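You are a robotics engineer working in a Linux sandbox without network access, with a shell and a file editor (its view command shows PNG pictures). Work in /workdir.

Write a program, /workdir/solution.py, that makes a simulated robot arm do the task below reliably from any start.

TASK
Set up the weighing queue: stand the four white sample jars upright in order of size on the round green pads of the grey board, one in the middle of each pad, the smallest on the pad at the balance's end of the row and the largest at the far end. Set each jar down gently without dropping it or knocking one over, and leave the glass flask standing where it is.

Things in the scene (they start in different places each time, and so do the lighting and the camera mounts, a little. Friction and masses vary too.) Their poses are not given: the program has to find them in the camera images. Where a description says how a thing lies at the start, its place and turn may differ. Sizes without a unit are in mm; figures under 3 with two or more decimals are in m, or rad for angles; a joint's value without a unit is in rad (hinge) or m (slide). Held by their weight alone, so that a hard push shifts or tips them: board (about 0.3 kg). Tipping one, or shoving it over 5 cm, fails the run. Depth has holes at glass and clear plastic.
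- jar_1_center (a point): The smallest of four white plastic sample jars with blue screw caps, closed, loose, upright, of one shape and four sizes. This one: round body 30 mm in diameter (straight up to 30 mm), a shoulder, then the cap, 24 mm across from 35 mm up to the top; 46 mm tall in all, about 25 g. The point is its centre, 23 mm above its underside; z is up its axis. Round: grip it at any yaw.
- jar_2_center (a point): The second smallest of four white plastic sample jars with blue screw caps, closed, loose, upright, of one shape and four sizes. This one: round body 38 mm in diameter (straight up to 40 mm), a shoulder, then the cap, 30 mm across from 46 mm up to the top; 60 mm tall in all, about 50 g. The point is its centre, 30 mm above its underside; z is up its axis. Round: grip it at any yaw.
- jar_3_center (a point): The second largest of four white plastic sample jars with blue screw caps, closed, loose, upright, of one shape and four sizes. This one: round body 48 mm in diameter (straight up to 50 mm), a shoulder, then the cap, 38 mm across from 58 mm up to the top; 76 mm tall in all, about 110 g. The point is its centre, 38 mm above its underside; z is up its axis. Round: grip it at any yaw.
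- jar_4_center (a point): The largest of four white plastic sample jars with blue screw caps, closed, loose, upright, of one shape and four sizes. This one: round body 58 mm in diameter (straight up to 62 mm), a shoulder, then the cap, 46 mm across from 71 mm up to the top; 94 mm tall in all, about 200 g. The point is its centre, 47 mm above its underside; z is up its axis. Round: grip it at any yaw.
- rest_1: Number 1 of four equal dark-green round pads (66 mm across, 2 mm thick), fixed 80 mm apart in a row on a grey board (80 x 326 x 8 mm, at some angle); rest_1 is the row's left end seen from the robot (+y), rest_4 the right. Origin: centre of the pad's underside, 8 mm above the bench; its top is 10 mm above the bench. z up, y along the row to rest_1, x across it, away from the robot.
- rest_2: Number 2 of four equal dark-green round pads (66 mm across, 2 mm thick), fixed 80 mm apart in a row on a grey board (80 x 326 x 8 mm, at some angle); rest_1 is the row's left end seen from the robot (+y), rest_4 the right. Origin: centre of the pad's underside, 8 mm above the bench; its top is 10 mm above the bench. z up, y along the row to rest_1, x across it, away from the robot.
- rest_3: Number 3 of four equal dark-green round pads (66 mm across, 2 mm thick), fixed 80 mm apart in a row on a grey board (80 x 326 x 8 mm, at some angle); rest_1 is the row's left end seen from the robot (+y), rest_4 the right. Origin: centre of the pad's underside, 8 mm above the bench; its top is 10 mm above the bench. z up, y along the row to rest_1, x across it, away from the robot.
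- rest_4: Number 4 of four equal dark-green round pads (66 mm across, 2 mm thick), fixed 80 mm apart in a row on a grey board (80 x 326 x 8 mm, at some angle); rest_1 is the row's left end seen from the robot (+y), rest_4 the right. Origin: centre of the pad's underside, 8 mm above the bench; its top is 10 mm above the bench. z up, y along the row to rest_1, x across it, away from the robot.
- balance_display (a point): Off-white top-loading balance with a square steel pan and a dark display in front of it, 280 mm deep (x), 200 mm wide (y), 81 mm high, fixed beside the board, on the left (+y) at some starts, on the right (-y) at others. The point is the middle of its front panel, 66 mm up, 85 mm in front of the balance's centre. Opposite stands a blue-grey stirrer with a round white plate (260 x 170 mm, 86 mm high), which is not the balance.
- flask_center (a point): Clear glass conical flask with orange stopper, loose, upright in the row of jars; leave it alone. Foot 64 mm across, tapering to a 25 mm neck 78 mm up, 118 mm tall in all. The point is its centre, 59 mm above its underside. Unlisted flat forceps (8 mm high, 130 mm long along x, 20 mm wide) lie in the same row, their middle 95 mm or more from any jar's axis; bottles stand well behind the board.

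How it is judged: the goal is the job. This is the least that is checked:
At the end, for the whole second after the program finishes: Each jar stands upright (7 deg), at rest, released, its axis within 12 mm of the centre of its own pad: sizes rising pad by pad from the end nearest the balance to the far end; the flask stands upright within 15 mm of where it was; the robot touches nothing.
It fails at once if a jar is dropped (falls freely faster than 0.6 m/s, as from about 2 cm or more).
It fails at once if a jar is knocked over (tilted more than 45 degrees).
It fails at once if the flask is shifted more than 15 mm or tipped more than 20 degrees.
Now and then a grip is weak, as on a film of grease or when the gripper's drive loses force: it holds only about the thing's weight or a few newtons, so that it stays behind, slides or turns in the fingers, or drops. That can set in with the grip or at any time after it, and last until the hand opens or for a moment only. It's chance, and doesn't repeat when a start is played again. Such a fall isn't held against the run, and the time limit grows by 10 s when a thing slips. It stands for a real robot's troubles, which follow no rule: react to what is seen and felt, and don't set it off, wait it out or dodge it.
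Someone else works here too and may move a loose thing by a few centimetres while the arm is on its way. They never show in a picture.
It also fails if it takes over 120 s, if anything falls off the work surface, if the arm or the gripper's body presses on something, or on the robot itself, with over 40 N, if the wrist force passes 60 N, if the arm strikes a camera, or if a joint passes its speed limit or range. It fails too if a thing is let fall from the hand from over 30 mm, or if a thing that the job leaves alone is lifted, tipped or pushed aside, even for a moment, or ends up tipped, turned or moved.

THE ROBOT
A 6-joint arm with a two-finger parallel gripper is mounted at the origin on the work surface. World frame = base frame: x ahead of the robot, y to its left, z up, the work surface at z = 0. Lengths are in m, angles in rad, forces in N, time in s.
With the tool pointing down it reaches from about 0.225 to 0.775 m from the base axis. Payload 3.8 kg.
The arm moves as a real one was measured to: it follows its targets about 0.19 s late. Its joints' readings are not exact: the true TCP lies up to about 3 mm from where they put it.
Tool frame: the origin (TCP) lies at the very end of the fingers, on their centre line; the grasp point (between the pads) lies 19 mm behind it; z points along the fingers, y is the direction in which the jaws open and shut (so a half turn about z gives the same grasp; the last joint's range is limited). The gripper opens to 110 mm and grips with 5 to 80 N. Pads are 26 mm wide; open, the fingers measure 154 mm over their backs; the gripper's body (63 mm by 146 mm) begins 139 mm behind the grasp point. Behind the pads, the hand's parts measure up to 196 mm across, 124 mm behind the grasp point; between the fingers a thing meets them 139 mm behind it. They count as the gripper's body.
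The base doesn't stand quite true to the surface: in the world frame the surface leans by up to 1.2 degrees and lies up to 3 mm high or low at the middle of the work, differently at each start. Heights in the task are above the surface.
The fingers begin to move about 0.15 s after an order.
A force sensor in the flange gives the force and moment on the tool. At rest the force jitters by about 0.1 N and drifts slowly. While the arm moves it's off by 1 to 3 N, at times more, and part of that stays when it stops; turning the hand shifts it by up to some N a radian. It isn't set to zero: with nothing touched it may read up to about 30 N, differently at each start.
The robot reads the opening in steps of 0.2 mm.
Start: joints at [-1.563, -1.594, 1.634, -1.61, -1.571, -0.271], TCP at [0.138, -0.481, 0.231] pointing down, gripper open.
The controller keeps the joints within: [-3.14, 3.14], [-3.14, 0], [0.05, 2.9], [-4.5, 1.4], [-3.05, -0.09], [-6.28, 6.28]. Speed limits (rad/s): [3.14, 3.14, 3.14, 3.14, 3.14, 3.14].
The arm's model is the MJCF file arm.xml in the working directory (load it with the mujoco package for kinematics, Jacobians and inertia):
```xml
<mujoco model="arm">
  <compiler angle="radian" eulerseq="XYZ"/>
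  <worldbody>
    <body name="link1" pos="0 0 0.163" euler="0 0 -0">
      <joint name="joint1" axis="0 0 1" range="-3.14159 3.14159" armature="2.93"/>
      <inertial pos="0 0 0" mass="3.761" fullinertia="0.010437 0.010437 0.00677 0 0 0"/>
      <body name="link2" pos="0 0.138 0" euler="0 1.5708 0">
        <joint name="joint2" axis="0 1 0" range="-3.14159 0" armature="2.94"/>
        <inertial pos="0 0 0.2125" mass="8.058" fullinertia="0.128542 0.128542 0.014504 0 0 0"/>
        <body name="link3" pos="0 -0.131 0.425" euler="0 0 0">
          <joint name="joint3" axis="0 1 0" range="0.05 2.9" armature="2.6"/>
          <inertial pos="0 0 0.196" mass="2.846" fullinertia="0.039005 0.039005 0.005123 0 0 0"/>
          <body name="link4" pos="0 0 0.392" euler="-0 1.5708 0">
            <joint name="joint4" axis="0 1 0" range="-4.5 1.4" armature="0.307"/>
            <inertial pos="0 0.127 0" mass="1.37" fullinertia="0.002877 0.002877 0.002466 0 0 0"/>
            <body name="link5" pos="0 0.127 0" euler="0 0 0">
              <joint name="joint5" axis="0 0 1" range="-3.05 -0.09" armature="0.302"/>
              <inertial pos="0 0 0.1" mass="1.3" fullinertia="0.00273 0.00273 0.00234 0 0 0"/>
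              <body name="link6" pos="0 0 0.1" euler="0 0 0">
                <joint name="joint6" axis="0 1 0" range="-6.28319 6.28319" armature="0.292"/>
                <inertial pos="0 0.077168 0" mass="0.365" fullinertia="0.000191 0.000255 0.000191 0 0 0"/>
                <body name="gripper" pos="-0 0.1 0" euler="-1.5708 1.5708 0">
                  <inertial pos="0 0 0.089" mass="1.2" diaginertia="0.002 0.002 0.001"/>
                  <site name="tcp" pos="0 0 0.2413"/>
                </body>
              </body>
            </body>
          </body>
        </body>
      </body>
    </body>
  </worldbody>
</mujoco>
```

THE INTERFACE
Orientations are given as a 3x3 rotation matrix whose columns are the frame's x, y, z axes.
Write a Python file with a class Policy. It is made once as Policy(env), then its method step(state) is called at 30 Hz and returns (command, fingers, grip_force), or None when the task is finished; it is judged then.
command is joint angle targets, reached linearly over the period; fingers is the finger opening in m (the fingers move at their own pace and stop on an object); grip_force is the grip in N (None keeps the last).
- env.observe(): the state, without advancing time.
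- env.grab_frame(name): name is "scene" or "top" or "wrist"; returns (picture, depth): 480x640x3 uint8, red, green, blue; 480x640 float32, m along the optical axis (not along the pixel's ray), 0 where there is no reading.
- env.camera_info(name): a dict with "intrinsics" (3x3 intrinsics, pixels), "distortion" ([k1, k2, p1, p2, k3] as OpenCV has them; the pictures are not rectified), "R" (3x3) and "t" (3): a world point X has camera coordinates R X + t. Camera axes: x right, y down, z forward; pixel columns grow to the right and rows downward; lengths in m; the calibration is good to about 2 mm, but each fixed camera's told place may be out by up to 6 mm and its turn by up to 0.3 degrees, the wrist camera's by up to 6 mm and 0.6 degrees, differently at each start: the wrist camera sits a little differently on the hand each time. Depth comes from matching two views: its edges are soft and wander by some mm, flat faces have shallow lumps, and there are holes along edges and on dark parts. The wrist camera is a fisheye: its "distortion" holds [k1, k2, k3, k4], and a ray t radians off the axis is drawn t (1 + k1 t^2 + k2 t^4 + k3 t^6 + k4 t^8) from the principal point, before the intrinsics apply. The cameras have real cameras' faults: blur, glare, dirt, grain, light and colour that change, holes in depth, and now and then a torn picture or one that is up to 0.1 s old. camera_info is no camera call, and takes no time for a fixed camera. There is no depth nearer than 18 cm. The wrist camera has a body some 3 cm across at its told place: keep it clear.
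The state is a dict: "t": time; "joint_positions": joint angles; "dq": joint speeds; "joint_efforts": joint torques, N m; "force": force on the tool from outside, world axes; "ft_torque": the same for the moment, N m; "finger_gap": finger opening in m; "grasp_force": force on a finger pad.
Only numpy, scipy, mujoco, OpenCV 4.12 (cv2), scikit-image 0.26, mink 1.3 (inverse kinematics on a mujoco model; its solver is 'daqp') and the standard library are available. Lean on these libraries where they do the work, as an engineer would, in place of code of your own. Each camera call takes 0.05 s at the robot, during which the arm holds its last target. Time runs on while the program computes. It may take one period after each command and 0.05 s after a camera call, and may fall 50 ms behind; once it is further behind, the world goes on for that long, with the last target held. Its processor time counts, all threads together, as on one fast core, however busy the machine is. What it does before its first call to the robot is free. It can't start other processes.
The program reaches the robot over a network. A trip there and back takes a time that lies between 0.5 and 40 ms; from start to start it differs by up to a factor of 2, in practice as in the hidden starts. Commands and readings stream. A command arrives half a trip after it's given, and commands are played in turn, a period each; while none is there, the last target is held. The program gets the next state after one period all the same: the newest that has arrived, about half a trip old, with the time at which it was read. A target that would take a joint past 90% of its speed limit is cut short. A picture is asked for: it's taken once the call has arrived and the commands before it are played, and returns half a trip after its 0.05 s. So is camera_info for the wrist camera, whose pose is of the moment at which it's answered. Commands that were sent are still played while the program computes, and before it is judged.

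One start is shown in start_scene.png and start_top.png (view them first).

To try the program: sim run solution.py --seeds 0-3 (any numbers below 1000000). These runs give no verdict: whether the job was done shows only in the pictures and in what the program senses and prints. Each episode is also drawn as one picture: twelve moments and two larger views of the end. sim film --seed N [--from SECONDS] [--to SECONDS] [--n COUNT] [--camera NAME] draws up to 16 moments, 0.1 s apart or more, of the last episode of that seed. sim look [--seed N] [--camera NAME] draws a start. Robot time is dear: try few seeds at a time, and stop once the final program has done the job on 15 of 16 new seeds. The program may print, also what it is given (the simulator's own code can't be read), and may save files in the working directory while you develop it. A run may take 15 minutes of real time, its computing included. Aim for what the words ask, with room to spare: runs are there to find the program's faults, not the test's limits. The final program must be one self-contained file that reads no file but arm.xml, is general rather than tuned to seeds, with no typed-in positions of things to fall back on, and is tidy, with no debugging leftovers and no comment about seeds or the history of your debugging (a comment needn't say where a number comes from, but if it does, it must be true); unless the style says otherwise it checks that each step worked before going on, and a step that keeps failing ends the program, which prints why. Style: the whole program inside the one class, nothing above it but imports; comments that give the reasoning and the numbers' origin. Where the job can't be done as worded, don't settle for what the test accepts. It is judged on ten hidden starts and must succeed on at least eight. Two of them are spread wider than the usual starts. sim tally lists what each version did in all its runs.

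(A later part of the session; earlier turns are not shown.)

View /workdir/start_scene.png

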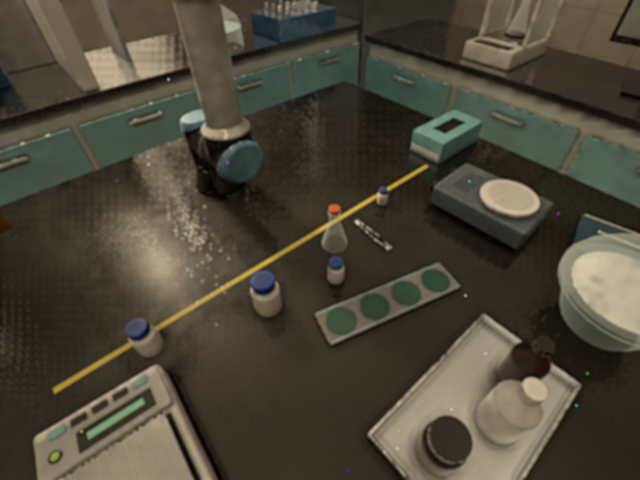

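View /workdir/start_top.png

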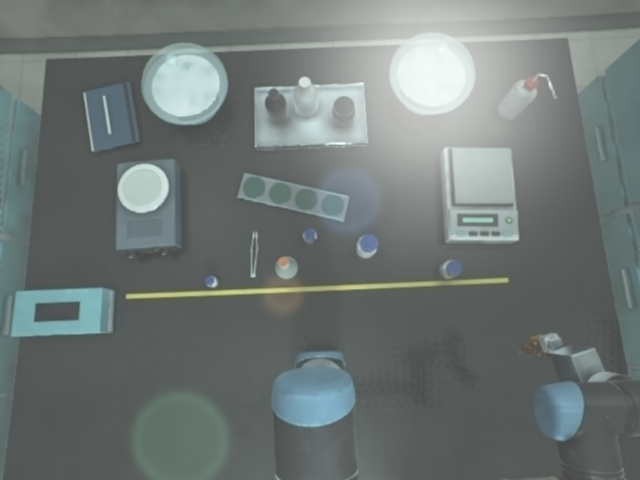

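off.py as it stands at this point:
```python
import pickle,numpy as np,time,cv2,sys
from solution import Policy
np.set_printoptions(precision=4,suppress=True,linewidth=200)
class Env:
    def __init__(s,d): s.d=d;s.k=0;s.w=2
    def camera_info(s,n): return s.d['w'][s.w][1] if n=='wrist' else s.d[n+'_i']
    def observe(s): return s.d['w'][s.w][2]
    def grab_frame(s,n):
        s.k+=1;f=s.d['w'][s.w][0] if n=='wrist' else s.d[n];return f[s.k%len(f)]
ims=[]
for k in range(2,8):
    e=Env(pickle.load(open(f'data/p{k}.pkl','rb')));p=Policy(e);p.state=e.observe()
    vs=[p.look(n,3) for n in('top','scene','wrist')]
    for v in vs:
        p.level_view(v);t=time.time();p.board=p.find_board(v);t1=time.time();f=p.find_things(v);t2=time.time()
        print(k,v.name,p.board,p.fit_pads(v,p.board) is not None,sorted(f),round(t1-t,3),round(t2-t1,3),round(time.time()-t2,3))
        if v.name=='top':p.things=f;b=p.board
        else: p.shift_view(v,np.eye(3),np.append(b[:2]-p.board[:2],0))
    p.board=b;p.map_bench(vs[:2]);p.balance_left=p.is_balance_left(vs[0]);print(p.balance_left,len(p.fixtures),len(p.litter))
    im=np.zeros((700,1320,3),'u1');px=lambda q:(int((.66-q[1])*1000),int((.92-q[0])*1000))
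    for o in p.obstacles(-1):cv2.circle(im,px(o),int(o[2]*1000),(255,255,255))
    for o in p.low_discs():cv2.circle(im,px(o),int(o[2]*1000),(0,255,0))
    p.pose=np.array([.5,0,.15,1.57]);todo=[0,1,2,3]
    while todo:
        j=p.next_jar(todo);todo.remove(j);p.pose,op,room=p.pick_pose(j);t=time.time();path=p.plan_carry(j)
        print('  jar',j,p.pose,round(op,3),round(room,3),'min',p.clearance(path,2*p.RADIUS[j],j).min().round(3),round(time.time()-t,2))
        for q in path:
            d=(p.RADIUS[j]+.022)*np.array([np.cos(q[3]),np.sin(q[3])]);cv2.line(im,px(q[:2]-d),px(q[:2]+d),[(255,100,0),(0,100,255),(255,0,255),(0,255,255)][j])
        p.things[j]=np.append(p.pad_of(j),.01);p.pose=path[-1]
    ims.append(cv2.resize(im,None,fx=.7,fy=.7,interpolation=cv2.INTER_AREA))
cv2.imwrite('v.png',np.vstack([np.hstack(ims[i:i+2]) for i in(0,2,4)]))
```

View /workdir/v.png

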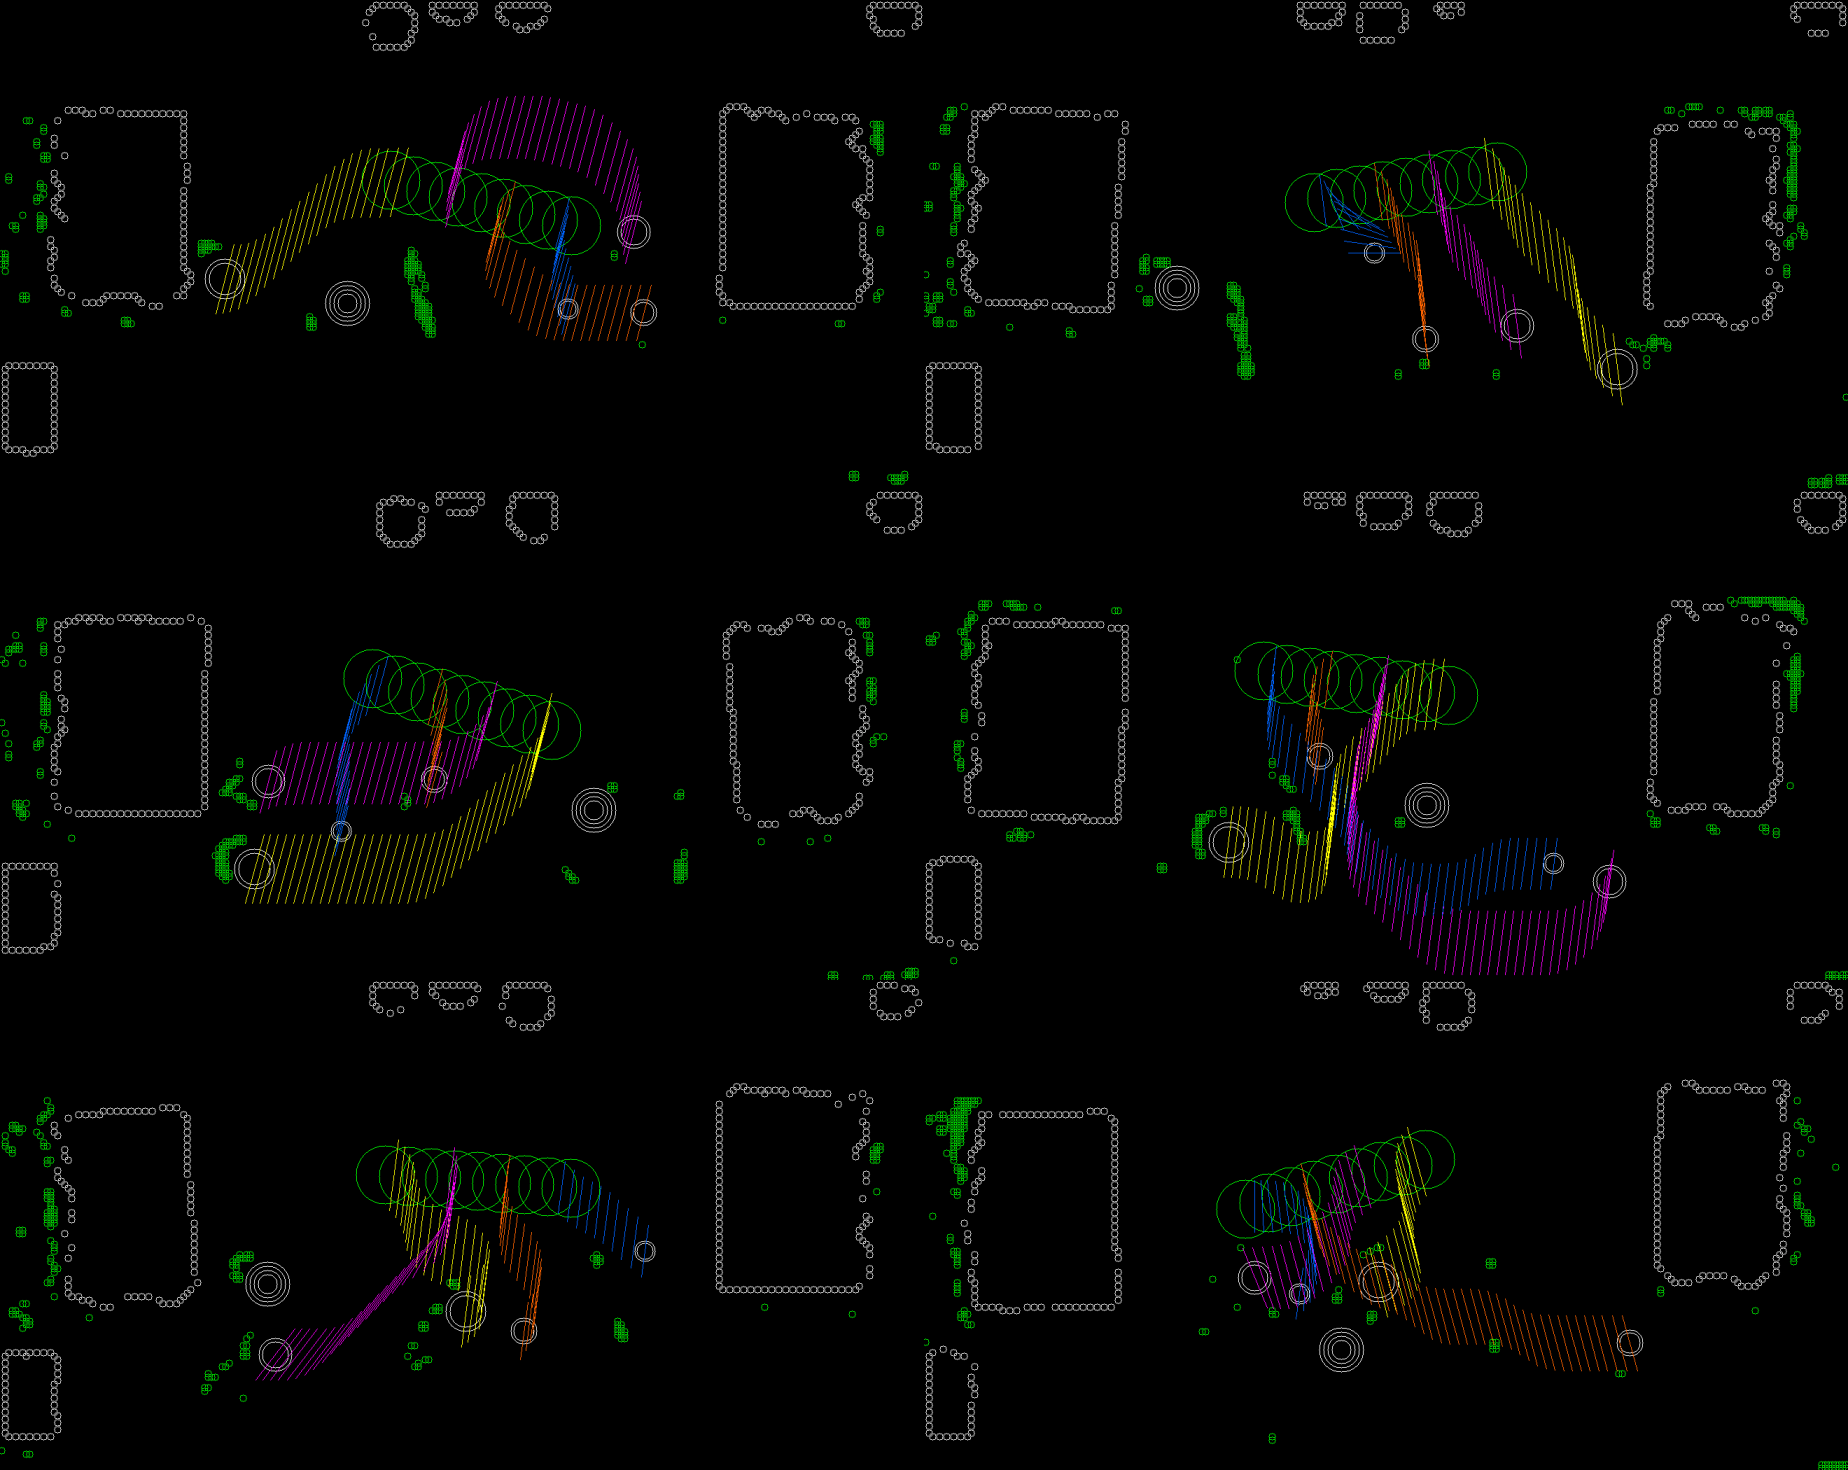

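```bash
cd /workdir; sed -n '1,/^ims/p' off.py > offb.py; cat > o2.py <<'E'
from offb import *
for k in range(2,8):
    e=Env(pickle.load(open(f'data/p{k}.pkl','rb')));p=Policy(e);p.state=e.observe()
    out=[]
    for n,w in [('top',0),('scene',0),('wrist',0),('wrist',1),('wrist',2),('wrist',3)]:
        e.w=w;v=p.look(n,1)
        if n=='wrist':
            i=e.camera_info(n);assert np.abs(v.R-i['R'].T).max()<2e-3,np.abs(v.R-i['R'].T).max()
        p.level_view(v);b=p.find_board(v,False);out.append(None if b is None else round(b[2],4))
    print(k,*out)
E
python o2.py; sim run solution.py --seeds 2
```

```text
2 -0.2455 -0.2447 None -0.2304 -0.2296 -0.2295
3 0.1635 0.1661 None 0.1849 0.185 0.1833
4 -0.2831 -0.2802 None -0.2637 -0.2645 -0.2648
5 -0.1327 -0.1267 None -0.1118 -0.1142 -0.1136
6 -0.0713 -0.0718 None -0.0546 -0.0545 -0.0553
7 0.2701 0.2677 None 0.2947 0.2916 0.2916
seed 2: ran (61.64 s, 0.76 s of it while the program computed)
  peaks (forces smoothed over 0.04 s; joint_speed as a share of its limit): {'wrist_N': 7.23, 'joint_speed': 0.56}; upsets: ['jar_1 was moved 19 mm at 7.2 s']
  printed:
      5.8 s  the balance is on the right
      7.9 s  jar 1 or a neighbour is not where it was: aiming again
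     18.1 s  jar 1 is 0.4 mm from its pad's centre
     30.4 s  jar 2 is 0.5 mm from its pad's centre
     43.2 s  jar 3 is 3.1 mm from its pad's centre
     44.9 s  jar 4 or a neighbour is not where it was: aiming again
     56.4 s  jar 4 is 0.5 mm from its pad's centre
     60.1 s  done: the jars stand 1.3, 1.3, 3.8, 4.0 mm from their pads' centres
seed 2 drawn, picture: /workdir/pics/film_9_2.png
1 run
```

View /workdir/pics/film_9_2.png

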